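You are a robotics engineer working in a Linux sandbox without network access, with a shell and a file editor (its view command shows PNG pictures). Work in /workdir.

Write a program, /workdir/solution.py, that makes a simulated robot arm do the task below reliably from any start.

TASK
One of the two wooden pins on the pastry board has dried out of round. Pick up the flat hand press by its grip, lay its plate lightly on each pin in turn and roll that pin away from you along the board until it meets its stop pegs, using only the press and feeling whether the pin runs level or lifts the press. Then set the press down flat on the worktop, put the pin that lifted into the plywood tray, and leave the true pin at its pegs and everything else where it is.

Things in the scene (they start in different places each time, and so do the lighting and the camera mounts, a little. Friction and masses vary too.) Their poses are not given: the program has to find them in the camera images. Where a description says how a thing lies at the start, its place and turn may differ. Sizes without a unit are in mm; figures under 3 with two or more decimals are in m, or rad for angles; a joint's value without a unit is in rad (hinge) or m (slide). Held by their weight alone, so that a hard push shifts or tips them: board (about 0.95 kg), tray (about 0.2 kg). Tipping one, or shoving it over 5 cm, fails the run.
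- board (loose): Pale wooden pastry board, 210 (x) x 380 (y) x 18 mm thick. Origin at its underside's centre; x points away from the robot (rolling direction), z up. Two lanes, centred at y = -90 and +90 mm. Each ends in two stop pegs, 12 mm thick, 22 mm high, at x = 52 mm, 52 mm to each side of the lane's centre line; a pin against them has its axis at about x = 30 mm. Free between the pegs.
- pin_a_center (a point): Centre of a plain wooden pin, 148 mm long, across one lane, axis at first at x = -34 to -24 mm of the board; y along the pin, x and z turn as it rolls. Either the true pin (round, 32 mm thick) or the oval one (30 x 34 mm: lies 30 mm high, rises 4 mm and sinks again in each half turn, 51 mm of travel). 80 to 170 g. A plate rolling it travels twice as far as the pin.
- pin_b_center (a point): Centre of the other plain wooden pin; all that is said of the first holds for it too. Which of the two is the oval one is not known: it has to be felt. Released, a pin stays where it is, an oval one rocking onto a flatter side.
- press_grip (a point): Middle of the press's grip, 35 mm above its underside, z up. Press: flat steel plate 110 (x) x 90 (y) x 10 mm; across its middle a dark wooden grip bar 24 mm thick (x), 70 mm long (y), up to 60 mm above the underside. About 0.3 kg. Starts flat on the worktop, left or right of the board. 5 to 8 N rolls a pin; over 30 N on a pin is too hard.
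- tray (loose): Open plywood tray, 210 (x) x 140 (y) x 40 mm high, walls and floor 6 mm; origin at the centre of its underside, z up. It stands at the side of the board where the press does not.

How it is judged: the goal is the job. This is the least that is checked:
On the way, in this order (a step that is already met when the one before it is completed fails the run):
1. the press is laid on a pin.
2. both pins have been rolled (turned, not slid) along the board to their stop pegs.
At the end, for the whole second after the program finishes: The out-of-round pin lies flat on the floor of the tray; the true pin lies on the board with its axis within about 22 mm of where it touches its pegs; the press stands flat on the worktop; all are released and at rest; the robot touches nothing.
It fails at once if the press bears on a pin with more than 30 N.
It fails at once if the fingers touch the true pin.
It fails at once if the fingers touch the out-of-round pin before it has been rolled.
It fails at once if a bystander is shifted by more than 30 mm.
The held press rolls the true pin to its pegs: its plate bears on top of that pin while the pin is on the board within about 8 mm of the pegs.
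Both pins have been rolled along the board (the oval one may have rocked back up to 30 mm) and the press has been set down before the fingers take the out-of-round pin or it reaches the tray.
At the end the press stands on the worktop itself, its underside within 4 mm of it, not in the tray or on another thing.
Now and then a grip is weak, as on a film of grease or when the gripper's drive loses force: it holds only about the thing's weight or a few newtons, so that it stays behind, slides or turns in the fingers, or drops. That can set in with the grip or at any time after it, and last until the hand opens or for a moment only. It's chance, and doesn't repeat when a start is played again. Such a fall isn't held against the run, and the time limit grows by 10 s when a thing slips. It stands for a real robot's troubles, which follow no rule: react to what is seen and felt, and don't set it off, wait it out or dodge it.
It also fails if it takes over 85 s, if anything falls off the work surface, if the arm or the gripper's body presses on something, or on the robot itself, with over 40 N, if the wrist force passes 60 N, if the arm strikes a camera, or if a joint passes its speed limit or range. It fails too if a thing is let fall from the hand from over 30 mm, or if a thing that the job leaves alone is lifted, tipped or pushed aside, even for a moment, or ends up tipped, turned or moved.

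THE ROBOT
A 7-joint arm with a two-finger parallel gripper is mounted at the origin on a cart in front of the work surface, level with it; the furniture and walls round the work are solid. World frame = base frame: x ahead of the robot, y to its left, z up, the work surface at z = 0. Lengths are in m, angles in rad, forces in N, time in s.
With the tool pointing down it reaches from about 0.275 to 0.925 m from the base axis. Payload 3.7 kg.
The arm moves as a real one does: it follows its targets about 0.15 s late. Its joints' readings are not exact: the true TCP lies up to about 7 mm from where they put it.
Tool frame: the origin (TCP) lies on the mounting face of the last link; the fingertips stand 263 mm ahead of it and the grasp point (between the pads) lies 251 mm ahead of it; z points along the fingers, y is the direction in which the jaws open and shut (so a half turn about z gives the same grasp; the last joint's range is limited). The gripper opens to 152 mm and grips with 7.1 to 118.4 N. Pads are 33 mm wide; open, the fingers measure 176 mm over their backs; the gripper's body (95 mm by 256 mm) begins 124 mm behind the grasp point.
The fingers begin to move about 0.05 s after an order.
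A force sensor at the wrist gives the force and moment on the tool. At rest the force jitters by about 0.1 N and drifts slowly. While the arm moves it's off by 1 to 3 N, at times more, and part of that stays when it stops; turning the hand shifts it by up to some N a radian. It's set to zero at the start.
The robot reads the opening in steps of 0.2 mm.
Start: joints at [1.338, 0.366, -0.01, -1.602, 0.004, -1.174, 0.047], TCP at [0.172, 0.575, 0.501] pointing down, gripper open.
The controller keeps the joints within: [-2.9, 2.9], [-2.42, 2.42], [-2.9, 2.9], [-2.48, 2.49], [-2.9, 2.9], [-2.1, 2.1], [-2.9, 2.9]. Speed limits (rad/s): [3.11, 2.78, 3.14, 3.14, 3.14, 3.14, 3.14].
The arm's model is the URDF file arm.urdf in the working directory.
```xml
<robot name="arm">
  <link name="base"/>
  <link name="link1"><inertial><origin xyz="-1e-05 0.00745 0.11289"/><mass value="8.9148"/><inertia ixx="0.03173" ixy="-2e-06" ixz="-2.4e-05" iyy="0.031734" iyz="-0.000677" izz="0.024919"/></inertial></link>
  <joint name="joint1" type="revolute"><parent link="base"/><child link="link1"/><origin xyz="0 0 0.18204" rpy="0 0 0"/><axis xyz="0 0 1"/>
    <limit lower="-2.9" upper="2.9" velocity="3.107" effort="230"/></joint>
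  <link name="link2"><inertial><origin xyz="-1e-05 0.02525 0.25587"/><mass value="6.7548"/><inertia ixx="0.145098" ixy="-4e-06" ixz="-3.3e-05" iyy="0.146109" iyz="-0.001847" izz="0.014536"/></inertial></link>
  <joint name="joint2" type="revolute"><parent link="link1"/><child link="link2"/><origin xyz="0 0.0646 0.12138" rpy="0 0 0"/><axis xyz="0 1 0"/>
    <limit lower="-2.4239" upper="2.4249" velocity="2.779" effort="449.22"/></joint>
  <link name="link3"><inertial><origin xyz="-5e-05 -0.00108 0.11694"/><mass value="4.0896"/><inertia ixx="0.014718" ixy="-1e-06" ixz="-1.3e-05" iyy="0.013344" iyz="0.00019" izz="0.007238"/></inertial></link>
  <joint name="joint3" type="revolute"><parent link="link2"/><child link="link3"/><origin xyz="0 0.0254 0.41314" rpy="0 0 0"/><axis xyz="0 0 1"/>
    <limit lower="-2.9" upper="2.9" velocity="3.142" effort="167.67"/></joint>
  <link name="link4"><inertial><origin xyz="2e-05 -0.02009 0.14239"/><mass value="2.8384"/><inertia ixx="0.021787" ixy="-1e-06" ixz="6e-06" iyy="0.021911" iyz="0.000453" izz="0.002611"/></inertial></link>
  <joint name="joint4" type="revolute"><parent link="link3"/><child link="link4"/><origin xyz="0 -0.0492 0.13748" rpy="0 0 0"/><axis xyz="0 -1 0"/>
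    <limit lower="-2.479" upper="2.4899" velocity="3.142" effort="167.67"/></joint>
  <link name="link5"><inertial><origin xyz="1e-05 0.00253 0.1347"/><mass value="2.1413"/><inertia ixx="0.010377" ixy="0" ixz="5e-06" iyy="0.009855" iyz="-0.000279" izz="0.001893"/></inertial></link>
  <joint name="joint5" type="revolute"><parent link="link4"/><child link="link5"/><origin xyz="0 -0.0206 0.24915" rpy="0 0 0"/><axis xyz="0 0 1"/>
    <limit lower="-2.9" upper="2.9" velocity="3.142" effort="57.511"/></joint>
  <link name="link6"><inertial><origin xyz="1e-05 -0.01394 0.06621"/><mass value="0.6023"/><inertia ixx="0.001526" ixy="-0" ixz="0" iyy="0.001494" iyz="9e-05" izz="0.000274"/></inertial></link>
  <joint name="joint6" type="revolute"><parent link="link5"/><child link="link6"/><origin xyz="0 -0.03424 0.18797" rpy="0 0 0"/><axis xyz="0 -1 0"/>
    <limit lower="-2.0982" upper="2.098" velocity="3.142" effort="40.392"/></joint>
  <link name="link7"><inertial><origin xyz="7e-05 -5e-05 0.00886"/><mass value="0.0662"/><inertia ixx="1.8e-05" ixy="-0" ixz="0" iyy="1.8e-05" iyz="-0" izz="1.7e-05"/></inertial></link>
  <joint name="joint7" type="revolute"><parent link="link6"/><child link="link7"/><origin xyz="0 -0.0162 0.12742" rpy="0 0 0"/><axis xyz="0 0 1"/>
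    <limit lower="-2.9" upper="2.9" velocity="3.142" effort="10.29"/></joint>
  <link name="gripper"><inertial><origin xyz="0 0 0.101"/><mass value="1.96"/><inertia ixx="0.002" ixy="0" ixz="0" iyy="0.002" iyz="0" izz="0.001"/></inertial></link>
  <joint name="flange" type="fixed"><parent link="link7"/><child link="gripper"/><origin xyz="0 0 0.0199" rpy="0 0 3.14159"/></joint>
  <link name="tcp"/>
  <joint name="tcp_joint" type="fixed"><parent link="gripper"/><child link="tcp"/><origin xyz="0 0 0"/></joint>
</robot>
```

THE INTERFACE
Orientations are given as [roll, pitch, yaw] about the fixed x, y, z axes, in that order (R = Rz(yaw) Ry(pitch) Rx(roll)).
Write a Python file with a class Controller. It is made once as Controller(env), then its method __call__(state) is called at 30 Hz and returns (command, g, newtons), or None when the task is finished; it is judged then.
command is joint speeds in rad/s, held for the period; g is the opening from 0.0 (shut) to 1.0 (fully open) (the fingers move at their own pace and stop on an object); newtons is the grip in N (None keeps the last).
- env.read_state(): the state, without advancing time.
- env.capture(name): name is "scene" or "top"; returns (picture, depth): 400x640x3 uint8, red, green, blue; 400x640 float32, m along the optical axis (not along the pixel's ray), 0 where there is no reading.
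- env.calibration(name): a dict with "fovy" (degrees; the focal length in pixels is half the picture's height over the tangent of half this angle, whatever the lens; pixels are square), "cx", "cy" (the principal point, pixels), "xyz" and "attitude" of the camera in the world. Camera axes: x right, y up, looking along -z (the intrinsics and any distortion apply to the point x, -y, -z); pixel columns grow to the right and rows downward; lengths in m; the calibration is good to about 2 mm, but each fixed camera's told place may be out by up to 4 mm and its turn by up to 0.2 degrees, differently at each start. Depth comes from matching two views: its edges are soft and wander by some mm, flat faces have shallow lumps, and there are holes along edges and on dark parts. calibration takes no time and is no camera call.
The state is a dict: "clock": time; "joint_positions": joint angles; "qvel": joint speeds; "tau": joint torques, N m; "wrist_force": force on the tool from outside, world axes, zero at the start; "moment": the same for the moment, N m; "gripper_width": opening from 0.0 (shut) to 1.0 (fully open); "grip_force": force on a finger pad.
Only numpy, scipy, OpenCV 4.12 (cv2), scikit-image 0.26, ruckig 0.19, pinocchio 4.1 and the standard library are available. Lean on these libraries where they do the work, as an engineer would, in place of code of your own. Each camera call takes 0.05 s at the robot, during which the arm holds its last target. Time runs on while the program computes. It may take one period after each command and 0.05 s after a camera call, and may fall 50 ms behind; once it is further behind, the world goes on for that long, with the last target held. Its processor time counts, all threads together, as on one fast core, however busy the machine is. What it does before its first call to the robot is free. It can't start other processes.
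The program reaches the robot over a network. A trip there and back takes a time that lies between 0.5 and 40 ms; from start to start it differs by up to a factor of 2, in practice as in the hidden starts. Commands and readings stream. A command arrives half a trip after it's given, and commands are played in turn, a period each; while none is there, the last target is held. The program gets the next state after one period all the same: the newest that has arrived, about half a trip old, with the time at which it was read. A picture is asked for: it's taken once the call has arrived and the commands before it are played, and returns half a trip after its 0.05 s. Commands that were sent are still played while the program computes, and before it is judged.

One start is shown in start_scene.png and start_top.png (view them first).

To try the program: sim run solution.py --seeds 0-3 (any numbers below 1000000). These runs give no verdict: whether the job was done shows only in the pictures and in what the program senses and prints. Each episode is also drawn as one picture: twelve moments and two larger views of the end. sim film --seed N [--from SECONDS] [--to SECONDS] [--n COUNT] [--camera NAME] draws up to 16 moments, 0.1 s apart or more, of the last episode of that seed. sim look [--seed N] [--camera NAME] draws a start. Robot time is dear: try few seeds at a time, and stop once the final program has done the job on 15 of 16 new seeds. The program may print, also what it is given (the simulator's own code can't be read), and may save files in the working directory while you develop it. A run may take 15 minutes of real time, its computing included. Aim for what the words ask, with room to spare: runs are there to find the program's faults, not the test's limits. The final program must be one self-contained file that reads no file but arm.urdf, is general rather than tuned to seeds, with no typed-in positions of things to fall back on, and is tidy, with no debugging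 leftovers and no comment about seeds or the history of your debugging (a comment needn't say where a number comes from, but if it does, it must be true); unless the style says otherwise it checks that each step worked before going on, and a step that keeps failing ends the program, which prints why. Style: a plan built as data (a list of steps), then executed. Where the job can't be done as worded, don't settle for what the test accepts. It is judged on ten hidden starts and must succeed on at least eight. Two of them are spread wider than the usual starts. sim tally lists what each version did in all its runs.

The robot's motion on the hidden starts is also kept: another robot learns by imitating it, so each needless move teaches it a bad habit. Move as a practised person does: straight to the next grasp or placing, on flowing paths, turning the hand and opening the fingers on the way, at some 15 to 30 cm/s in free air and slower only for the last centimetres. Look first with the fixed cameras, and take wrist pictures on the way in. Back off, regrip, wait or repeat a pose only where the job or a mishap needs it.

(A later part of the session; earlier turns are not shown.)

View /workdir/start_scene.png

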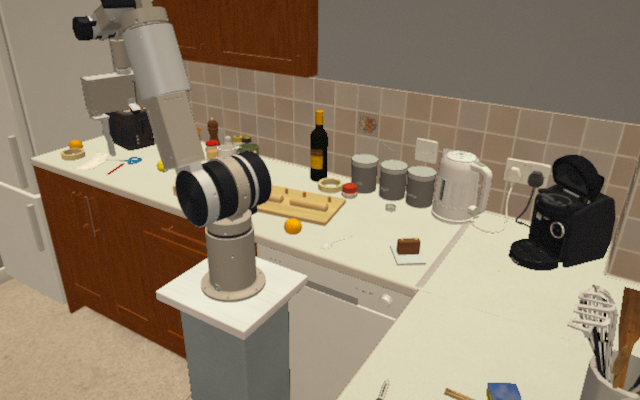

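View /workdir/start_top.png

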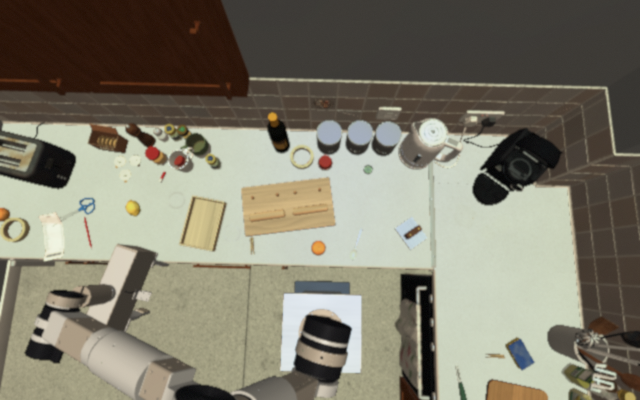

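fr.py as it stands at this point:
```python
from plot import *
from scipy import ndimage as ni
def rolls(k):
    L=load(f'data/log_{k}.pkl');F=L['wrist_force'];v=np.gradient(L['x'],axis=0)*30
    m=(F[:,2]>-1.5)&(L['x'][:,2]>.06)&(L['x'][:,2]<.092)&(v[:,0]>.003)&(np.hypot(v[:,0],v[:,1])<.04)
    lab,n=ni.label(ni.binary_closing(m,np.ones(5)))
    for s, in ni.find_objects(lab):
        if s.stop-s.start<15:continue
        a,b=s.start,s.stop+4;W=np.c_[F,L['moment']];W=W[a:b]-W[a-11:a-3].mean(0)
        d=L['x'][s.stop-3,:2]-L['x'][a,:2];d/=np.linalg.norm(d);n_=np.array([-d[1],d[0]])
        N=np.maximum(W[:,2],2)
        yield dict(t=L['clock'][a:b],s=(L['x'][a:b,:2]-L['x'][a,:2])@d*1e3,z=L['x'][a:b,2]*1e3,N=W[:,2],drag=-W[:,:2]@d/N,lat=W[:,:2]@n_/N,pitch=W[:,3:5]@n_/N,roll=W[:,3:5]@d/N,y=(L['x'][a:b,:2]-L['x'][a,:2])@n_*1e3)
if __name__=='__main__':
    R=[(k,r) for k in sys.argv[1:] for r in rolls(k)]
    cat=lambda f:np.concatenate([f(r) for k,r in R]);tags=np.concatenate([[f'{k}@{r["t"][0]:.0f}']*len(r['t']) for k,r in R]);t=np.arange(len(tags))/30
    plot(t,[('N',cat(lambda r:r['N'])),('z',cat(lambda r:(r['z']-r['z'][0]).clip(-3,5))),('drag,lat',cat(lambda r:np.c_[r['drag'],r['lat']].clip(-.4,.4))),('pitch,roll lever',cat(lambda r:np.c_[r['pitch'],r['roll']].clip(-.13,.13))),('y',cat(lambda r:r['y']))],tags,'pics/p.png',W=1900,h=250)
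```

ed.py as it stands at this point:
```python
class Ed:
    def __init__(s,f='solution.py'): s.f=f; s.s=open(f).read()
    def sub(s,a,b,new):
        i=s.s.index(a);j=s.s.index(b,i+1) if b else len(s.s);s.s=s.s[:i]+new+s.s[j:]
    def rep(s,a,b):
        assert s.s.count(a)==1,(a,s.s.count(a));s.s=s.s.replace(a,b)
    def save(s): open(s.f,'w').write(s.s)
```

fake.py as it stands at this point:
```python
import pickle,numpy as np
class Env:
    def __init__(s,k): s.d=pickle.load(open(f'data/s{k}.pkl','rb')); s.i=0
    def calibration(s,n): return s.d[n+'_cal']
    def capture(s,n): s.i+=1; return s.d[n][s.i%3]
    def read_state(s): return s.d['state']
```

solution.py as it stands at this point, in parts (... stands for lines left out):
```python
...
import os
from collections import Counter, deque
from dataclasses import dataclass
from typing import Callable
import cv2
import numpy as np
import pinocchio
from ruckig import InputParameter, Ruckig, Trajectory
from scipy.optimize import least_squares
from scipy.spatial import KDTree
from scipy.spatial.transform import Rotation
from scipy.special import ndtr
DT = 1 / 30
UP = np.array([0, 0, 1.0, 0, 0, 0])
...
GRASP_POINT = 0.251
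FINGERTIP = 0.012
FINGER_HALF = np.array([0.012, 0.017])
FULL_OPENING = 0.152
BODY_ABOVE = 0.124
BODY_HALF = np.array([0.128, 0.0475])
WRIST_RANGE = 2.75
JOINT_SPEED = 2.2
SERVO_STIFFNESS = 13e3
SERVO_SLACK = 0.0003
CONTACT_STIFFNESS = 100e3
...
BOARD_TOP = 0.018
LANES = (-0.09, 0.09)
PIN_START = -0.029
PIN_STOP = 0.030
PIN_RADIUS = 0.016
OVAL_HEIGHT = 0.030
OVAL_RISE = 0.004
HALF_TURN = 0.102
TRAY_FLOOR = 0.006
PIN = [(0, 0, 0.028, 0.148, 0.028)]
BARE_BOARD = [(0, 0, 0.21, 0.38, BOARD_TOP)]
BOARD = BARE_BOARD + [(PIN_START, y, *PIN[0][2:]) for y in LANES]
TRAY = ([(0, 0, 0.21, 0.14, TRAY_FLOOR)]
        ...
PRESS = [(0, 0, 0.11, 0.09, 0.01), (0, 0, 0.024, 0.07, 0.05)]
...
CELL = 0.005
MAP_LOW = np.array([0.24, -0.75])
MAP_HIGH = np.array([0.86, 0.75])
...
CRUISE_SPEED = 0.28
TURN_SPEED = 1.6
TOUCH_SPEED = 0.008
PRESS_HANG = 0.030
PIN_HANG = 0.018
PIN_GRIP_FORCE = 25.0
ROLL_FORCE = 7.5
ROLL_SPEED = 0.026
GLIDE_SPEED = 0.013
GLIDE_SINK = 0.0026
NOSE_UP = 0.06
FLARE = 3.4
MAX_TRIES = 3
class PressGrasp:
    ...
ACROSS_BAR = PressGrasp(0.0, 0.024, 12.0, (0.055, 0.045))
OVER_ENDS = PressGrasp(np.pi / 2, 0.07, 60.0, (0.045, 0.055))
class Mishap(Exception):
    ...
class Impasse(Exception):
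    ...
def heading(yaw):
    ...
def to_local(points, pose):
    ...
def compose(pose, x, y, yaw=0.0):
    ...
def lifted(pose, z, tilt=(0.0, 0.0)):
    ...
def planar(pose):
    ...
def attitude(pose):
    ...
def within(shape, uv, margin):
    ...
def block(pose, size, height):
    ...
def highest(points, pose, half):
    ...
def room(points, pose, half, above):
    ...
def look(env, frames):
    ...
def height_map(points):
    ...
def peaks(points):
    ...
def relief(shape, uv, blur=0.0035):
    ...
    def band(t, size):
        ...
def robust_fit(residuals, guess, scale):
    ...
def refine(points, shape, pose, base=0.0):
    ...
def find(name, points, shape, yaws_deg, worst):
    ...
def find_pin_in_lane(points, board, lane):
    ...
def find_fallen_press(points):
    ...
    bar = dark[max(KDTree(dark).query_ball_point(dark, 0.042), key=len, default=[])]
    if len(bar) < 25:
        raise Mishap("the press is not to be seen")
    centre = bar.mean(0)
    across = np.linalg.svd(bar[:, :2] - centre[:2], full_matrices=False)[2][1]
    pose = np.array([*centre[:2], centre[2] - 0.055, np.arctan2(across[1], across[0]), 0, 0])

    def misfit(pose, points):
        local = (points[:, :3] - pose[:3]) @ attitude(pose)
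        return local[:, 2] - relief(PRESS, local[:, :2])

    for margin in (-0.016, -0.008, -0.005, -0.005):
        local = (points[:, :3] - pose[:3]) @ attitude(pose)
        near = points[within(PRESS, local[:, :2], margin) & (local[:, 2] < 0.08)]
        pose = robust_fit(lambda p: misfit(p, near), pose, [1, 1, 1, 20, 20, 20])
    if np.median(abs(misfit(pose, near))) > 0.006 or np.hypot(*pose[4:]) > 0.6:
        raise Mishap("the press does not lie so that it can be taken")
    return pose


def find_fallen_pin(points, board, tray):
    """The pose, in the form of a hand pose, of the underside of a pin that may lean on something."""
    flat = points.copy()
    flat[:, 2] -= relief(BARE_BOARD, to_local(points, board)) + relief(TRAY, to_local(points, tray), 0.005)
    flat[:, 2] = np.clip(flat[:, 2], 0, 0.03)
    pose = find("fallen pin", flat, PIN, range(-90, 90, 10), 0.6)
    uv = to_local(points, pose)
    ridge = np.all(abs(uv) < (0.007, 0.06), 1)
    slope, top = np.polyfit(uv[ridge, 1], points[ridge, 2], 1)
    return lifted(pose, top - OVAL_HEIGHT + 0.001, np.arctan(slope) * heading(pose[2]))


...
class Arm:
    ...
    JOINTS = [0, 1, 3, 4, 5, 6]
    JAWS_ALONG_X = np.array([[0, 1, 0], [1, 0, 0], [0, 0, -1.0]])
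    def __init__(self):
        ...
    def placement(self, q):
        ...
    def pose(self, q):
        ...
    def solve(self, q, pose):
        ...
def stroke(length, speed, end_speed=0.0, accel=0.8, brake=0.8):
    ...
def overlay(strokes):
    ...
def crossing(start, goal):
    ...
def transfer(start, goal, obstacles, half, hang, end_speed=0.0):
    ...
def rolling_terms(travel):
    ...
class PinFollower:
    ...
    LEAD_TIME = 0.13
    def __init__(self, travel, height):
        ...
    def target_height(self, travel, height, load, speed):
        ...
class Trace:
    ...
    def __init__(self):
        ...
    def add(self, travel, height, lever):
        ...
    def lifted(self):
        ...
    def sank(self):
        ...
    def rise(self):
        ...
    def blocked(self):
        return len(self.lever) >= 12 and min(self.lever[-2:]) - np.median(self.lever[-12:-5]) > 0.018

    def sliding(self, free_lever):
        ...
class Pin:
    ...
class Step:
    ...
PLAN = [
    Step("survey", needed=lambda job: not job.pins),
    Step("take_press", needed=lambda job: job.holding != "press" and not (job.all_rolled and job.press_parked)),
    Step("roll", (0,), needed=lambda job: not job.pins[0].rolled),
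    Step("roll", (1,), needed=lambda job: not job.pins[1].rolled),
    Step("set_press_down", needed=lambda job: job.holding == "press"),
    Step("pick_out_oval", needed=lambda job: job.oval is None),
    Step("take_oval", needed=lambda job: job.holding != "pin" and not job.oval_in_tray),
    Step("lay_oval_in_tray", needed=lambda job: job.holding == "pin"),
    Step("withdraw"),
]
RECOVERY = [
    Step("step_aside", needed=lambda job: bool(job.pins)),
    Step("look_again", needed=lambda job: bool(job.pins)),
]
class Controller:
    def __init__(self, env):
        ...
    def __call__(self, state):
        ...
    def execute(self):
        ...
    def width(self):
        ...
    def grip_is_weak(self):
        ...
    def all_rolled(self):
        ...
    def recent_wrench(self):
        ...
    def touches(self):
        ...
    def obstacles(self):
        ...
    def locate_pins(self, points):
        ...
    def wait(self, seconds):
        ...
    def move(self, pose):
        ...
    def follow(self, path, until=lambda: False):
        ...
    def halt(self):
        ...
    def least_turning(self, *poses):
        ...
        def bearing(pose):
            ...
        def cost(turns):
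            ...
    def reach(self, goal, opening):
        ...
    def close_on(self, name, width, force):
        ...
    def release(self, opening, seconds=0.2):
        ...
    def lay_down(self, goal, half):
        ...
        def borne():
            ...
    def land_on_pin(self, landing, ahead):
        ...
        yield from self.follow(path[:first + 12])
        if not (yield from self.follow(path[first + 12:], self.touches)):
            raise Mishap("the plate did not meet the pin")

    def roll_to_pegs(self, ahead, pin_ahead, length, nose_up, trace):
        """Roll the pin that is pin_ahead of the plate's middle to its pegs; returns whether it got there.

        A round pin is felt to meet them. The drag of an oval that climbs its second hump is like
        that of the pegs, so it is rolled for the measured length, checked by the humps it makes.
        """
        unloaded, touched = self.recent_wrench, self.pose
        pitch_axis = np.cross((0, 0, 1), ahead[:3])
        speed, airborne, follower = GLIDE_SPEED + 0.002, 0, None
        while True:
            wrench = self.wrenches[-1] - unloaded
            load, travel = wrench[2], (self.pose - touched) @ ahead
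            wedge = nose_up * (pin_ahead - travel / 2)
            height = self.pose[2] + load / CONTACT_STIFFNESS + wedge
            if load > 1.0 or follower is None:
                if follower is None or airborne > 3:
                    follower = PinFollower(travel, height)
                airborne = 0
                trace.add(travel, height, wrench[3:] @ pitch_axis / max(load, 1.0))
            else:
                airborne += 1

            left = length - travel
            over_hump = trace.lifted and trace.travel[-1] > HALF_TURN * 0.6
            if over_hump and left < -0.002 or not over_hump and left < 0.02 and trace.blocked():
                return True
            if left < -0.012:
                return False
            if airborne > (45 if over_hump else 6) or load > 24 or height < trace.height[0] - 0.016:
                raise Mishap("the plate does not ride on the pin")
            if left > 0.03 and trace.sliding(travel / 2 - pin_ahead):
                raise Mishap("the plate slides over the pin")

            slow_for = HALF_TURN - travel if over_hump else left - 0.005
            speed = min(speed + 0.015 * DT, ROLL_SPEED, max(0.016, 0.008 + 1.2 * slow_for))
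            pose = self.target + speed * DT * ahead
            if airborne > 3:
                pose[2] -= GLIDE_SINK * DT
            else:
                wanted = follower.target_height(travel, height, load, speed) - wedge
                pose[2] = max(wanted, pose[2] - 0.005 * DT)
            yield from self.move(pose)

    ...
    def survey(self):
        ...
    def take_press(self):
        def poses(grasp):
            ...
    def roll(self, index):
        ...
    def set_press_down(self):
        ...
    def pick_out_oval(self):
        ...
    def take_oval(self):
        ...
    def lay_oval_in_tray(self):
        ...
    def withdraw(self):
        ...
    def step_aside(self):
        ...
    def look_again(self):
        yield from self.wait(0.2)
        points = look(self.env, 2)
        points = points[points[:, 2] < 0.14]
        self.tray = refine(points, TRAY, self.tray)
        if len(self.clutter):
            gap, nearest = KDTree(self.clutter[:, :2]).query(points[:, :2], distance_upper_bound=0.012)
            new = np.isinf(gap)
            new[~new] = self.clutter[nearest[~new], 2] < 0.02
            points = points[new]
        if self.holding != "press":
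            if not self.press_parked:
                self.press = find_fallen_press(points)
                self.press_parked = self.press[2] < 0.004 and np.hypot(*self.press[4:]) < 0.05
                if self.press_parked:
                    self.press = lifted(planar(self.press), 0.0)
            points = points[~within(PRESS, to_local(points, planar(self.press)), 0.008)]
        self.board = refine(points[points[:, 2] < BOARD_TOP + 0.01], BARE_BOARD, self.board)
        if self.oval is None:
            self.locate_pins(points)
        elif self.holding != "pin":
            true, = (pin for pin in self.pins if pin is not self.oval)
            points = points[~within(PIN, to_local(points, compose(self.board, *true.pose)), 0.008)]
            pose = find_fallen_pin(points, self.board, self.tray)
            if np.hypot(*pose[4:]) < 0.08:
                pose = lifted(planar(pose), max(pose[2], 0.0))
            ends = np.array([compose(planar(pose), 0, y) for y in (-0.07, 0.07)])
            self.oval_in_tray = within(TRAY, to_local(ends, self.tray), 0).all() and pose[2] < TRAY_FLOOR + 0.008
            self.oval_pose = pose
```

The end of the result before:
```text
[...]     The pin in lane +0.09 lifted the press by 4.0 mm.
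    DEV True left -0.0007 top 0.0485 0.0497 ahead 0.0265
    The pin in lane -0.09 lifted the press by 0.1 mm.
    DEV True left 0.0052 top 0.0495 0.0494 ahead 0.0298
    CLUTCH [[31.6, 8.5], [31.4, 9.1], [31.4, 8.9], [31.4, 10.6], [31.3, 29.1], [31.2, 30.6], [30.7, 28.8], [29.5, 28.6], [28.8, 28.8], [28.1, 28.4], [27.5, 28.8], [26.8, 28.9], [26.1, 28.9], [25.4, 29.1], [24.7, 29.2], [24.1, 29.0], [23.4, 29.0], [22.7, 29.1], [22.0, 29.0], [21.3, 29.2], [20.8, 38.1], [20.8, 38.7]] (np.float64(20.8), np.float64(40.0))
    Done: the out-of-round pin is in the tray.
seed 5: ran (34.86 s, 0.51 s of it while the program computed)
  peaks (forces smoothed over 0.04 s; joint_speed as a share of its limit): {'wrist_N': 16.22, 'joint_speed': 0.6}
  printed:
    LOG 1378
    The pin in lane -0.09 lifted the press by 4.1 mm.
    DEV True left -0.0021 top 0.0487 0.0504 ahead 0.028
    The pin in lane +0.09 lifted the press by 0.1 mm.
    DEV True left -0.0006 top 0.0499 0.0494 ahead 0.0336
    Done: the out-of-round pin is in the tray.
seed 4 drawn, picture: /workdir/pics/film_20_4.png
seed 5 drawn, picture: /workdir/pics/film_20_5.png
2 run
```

```bash
cd /workdir; python3 fr.py 1378 3780; python3 plot.py data/log_1378.pkl 0 99 pics/q.png
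```

View /workdir/pics/p.png

View /workdir/pics/q.png

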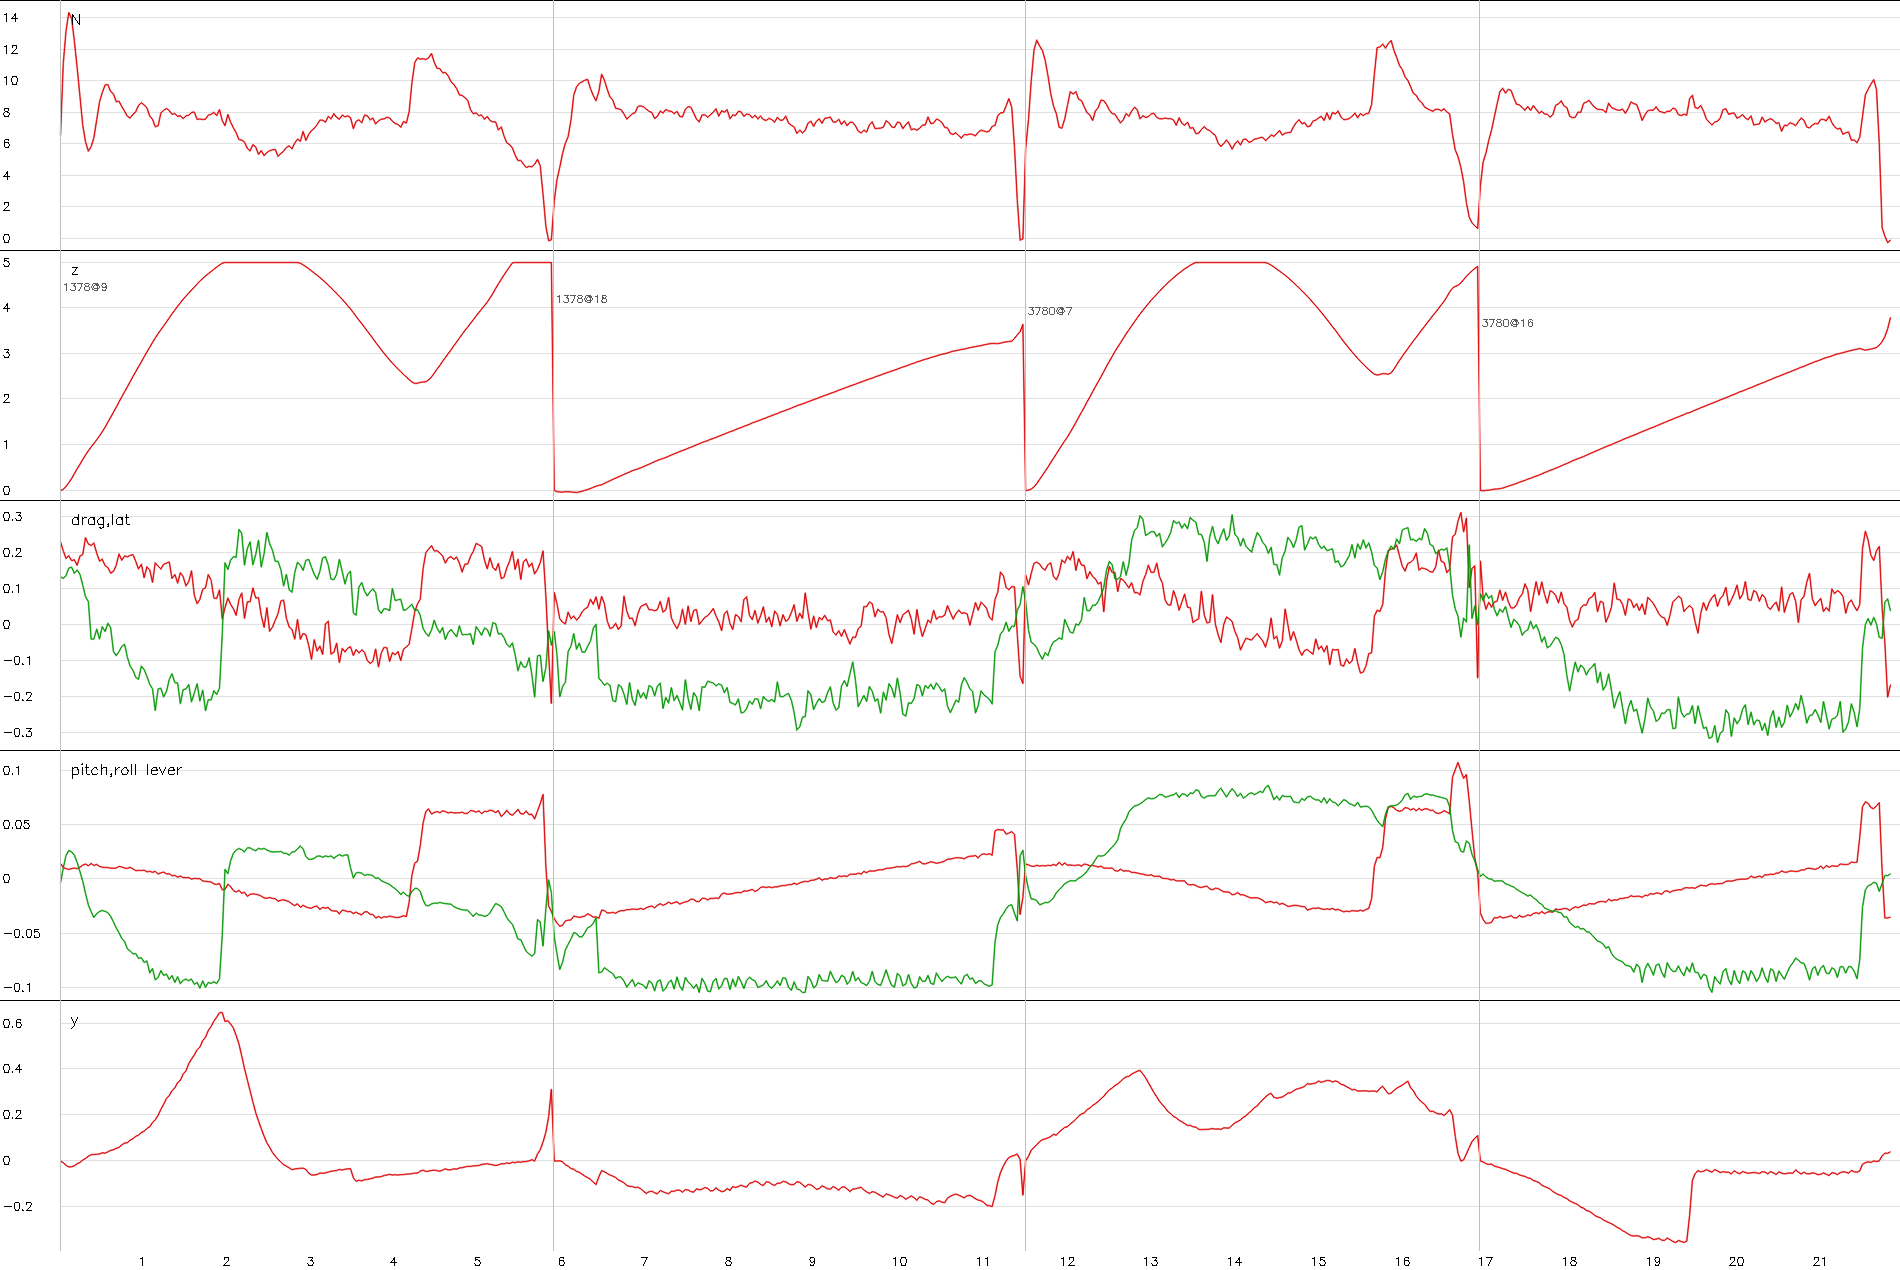

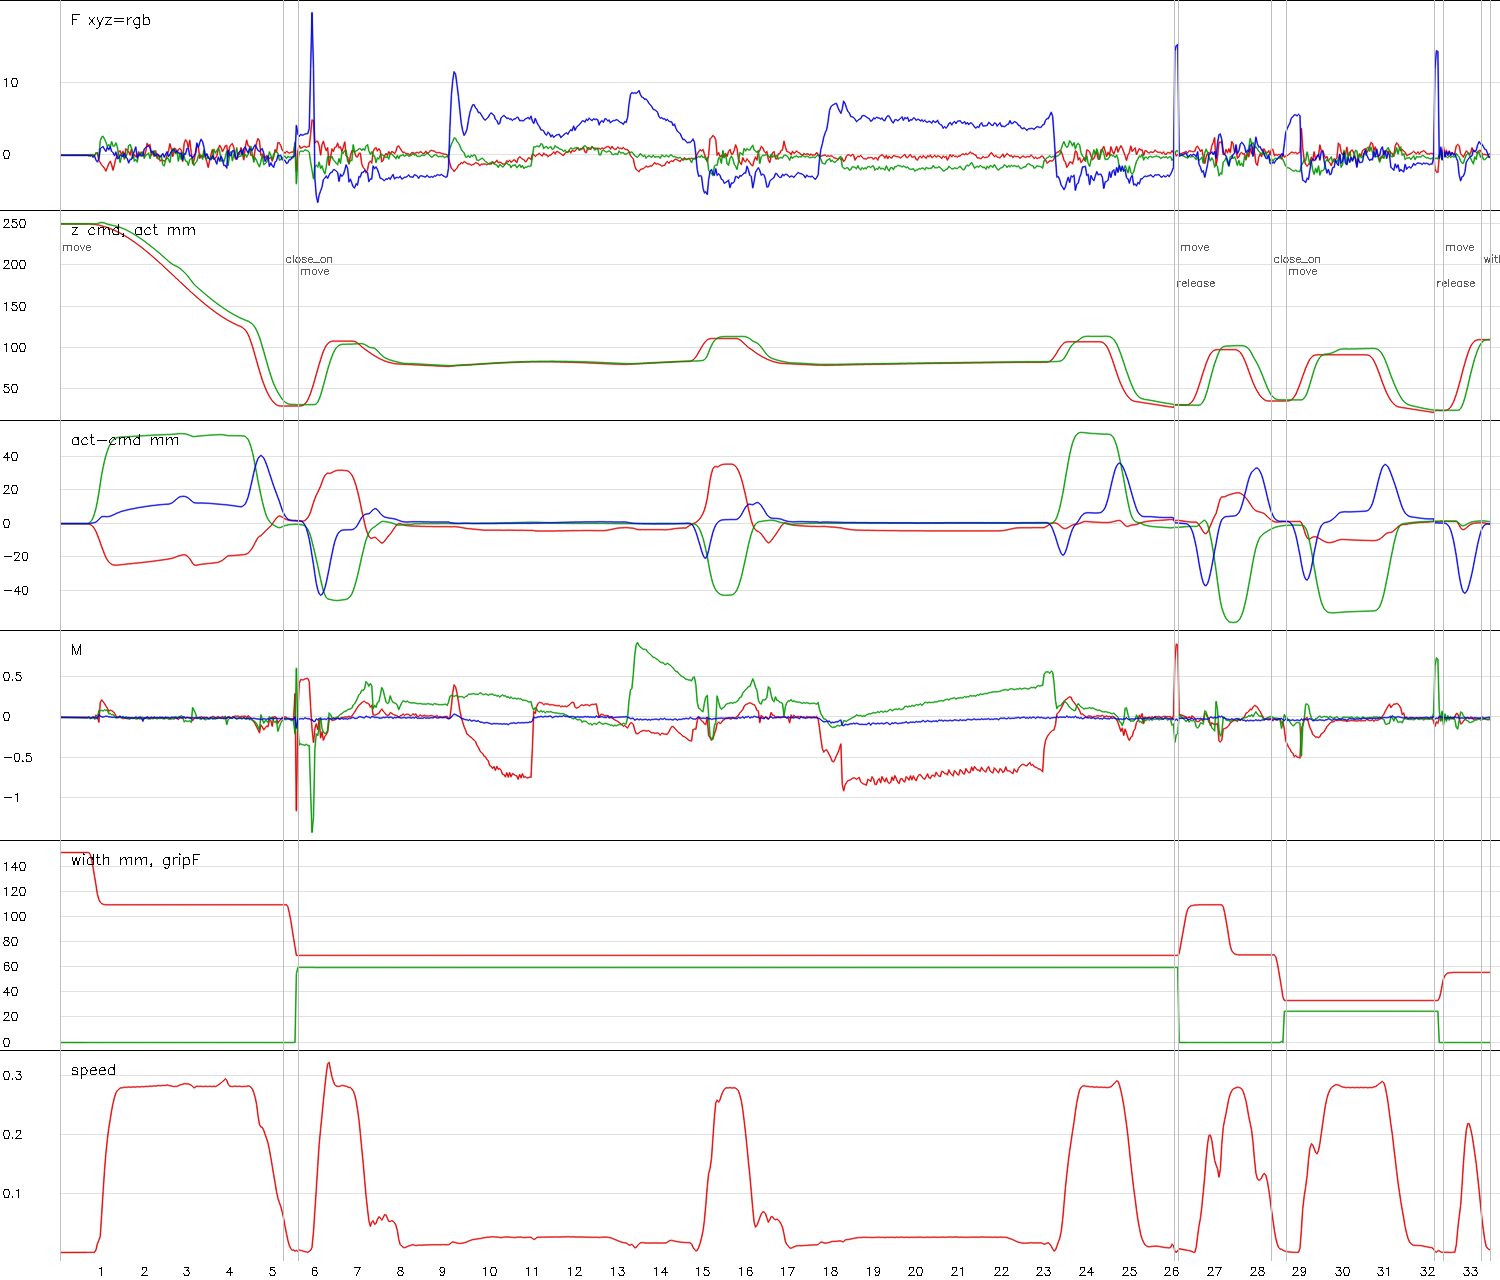

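```bash
cd /workdir; python3 - <<'E'
from ed import Ed
e=Ed()
e.rep('np.median(self.lever[-12:-5]) > 0.018','np.median(self.lever[-12:-5]) > 0.013')
e.sub('            if over_hump and left < -0.002','            if airborne > (45','''            if left < 0.014 and (not over_hump or travel > HALF_TURN + 0.009) and trace.blocked():
                return True
            if left < -0.01:
                return over_hump
''')
e.rep('''        A round pin is felt to meet them. The drag of an oval that climbs its second hump is like
        that of the pegs, so it is rolled for the measured length, checked by the humps it makes.
''','''        The pegs are felt as a jump in the drag. An oval's drag also jumps where its second hump
        begins, which can hide them, so it has also arrived once it is rolled well past the length.
''')
e.sub('    def misfit(pose, points)','def find_fallen_pin','''    def local(pose, points):
        return (points[:, :3] - pose[:3]) @ attitude(pose)

    def misfit(pose, points):
        uvw = local(pose, points)
        return uvw[:, 2] - relief(PRESS, uvw[:, :2])

    for margin in (-0.016, -0.008, -0.005, -0.005):
        uvw = local(pose, points)
        near = points[within(PRESS, uvw[:, :2], margin) & (uvw[:, 2] < 0.08)]
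        pose = robust_fit(lambda p: misfit(p, near), pose, [1, 1, 1, 20, 20, 20])
    # The bar's soft edges skew the tilt, so that is taken from the plate alone.
    uvw = local(pose, near)
    plate = near[(abs(uvw[:, 0]) > 0.022) & (abs(uvw[:, 2] - 0.01) < 0.012) & (near[:, 3] > 0.45)]
    if len(plate) < 60 or np.median(abs(misfit(pose, near))) > 0.006 or np.hypot(*pose[4:]) > 0.6:
        raise Mishap("the press does not lie so that it can be taken")
    slope_x, slope_y, top = np.linalg.lstsq(np.c_[plate[:, :2] - pose[:2], np.ones(len(plate))], plate[:, 2], rcond=None)[0]
    tilt = np.arctan([slope_y, -slope_x]) * (np.hypot(slope_x, slope_y) > 0.07)
    bar_top = pose[:3] + 0.055 * attitude(pose)[:, 2]
    pose = lifted(planar(pose), max(top - 0.01, 0.0), tilt)
    pose[:2] = (bar_top - 0.055 * attitude(pose)[:, 2])[:2]
    return pose


''')
e.sub('                self.press_parked = self.press[2]','            points = points[~within(PRESS','''                self.press_parked = (np.linalg.norm(self.press[:3] - (*self.parking[:2], 0)) < 0.02
                                     and self.press[2] < 0.004 and not self.press[4:].any())
''')
e.save()
E
python3 - <<'E'
from solution import *
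import fake,time
for k in range(8):
    c=Controller(fake.Env(k));list(c.survey())
    P=look(c.env,2);gap,_=KDTree(c.clutter[:,:2]).query(P[:,:2],distance_upper_bound=.012);print((find_fallen_press(P[np.isinf(gap)])-c.press).round(3))
E
cat solution.py wrap.py > dev.py; sim run dev.py --seeds 10-17
```

```text
[-0.001 -0.     0.    -0.051  0.    -0.   ]
[ 0.000e+00 -1.000e-03  0.000e+00 -3.176e+00 -0.000e+00 -0.000e+00]
[-0.001 -0.     0.001 -0.039 -0.    -0.   ]
[-0.001  0.001  0.    -0.032  0.    -0.   ]
[-0.001 -0.002  0.    -0.025  0.    -0.   ]
[-0.001  0.001  0.001 -0.019 -0.    -0.   ]
[ 0.000e+00 -1.000e-03  0.000e+00  3.152e+00  0.000e+00  0.000e+00]
[ 0.001 -0.001  0.     0.041 -0.     0.   ]
seed 10: ran (32.32 s, 0.49 s of it while the program computed)
  peaks (forces smoothed over 0.04 s; joint_speed as a share of its limit): {'wrist_N': 13.2, 'joint_speed': 0.42}
  printed:
    LOG 9347
    The pin in lane +0.09 lifted the press by 4.1 mm.
    DEV True left 0.0033 top 0.0516 0.0535 ahead 0.0378
    The pin in lane -0.09 lifted the press by 0.1 mm.
    DEV True left 0.0031 top 0.05 0.0499 ahead 0.0329
    Done: the out-of-round pin is in the tray.
seed 11: ran (32.93 s, 0.5 s of it while the program computed)
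  peaks (forces smoothed over 0.04 s; joint_speed as a share of its limit): {'wrist_N': 10.19, 'joint_speed': 0.48}
  printed:
    LOG 4832
    The pin in lane +0.09 lifted the press by -0.1 mm.
    DEV True left -0.0055 top 0.0501 0.0498 ahead 0.0338
    The pin in lane -0.09 lifted the press by 4.1 mm.
    DEV True left 0.0004 top 0.0479 0.0495 ahead 0.0249
    Done: the out-of-round pin is in the tray.
seed 12: ran (31.81 s, 0.47 s of it while the program computed)
  peaks (forces smoothed over 0.04 s; joint_speed as a share of its limit): {'wrist_N': 19.76, 'joint_speed': 0.42}
  printed:
    LOG 6667
    The pin in lane +0.09 lifted the press by 0.0 mm.
    DEV True left 0.0051 top 0.0504 0.0503 ahead 0.033
    The pin in lane -0.09 lifted the press by 4.0 mm.
    DEV True left 0.0007 top 0.0481 0.0499 ahead 0.0264
    Done: the out-of-round pin is in the tray.
seed 13: ran (31.6 s, 0.48 s of it while the program computed)
  peaks (forces smoothed over 0.04 s; joint_speed as a share of its limit): {'wrist_N': 19.45, 'joint_speed': 0.41}
  printed:
    LOG 2364
    The pin in lane +0.09 lifted the press by 4.7 mm.
    DEV True left -0.0016 top 0.0489 0.0495 ahead 0.0294
    The pin in lane -0.09 lifted the press by 0.0 mm.
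    DEV True left 0.0051 top 0.0485 0.048 ahead 0.0255
    Done: the out-of-round pin is in the tray.
seed 14: ran (33.96 s, 0.5 s of it while the program computed)
  peaks (forces smoothed over 0.04 s; joint_speed as a share of its limit): {'wrist_N': 15.08, 'joint_speed': 0.26}
  printed:
    LOG 5139
    The pin in lane -0.09 lifted the press by 4.0 mm.
    DEV True left 0.0045 top 0.0484 0.0493 ahead 0.0266
    The pin in lane +0.09 lifted the press by 0.1 mm.
    DEV True left 0.0047 top 0.0497 0.0495 ahead 0.0317
    Done: the out-of-round pin is in the tray.
seed 15: ran (31.84 s, 0.47 s of it while the program computed)
  peaks (forces smoothed over 0.04 s; joint_speed as a share of its limit): {'wrist_N': 15.91, 'joint_speed': 0.43}
  printed:
    LOG 1375
    The pin in lane +0.09 lifted the press by 0.0 mm.
    DEV True left 0.0015 top 0.0504 0.0502 ahead 0.0335
    The pin in lane -0.09 lifted the press by 4.2 mm.
    DEV True left 0.0058 top 0.0481 0.0489 ahead 0.0261
    Done: the out-of-round pin is in the tray.
seed 16: ran (38.22 s, 0.67 s of it while the program computed)
  peaks (forces smoothed over 0.04 s; joint_speed as a share of its limit): {'wrist_N': 14.3, 'joint_speed': 0.22}
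  printed:
    LOG 1496
    The pin in lane +0.09 lifted the press by 4.1 mm.
    DEV True left 0.0051 top 0.0485 0.049 ahead 0.0264
    The pin in lane -0.09 lifted the press by -0.0 mm.
    DEV True left 0.0003 top 0.0497 0.0493 ahead 0.0327
    26.6 s, lay_oval_in_tray: the pin slipped out of the fingers
    Done: the out-of-round pin is in the tray.
seed 17: ran (34.13 s, 0.49 s of it while the program computed)
  peaks (forces smoothed over 0.04 s; joint_speed as a share of its limit): {'wrist_N': 13.5, 'joint_speed': 0.4}
  printed:
    LOG 2928
    The pin in lane +0.09 lifted the press by 0.0 mm.
    DEV True left -0.0008 top 0.0501 0.0499 ahead 0.0334
    The pin in lane -0.09 lifted the press by 4.1 mm.
    DEV True left 0.0057 top 0.048 0.0487 ahead 0.0248
    Done: the out-of-round pin is in the tray.
seed 10 drawn, picture: /workdir/pics/film_28_10.png
seed 11 drawn, picture: /workdir/pics/film_28_11.png
seed 12 drawn, picture: /workdir/pics/film_28_12.png
seed 13 drawn, picture: /workdir/pics/film_28_13.png
seed 14 drawn, picture: /workdir/pics/film_28_14.png
seed 15 drawn, picture: /workdir/pics/film_28_15.png
seed 16 drawn, picture: /workdir/pics/film_28_16.png
seed 17 drawn, picture: /workdir/pics/film_28_17.png
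8 run
```

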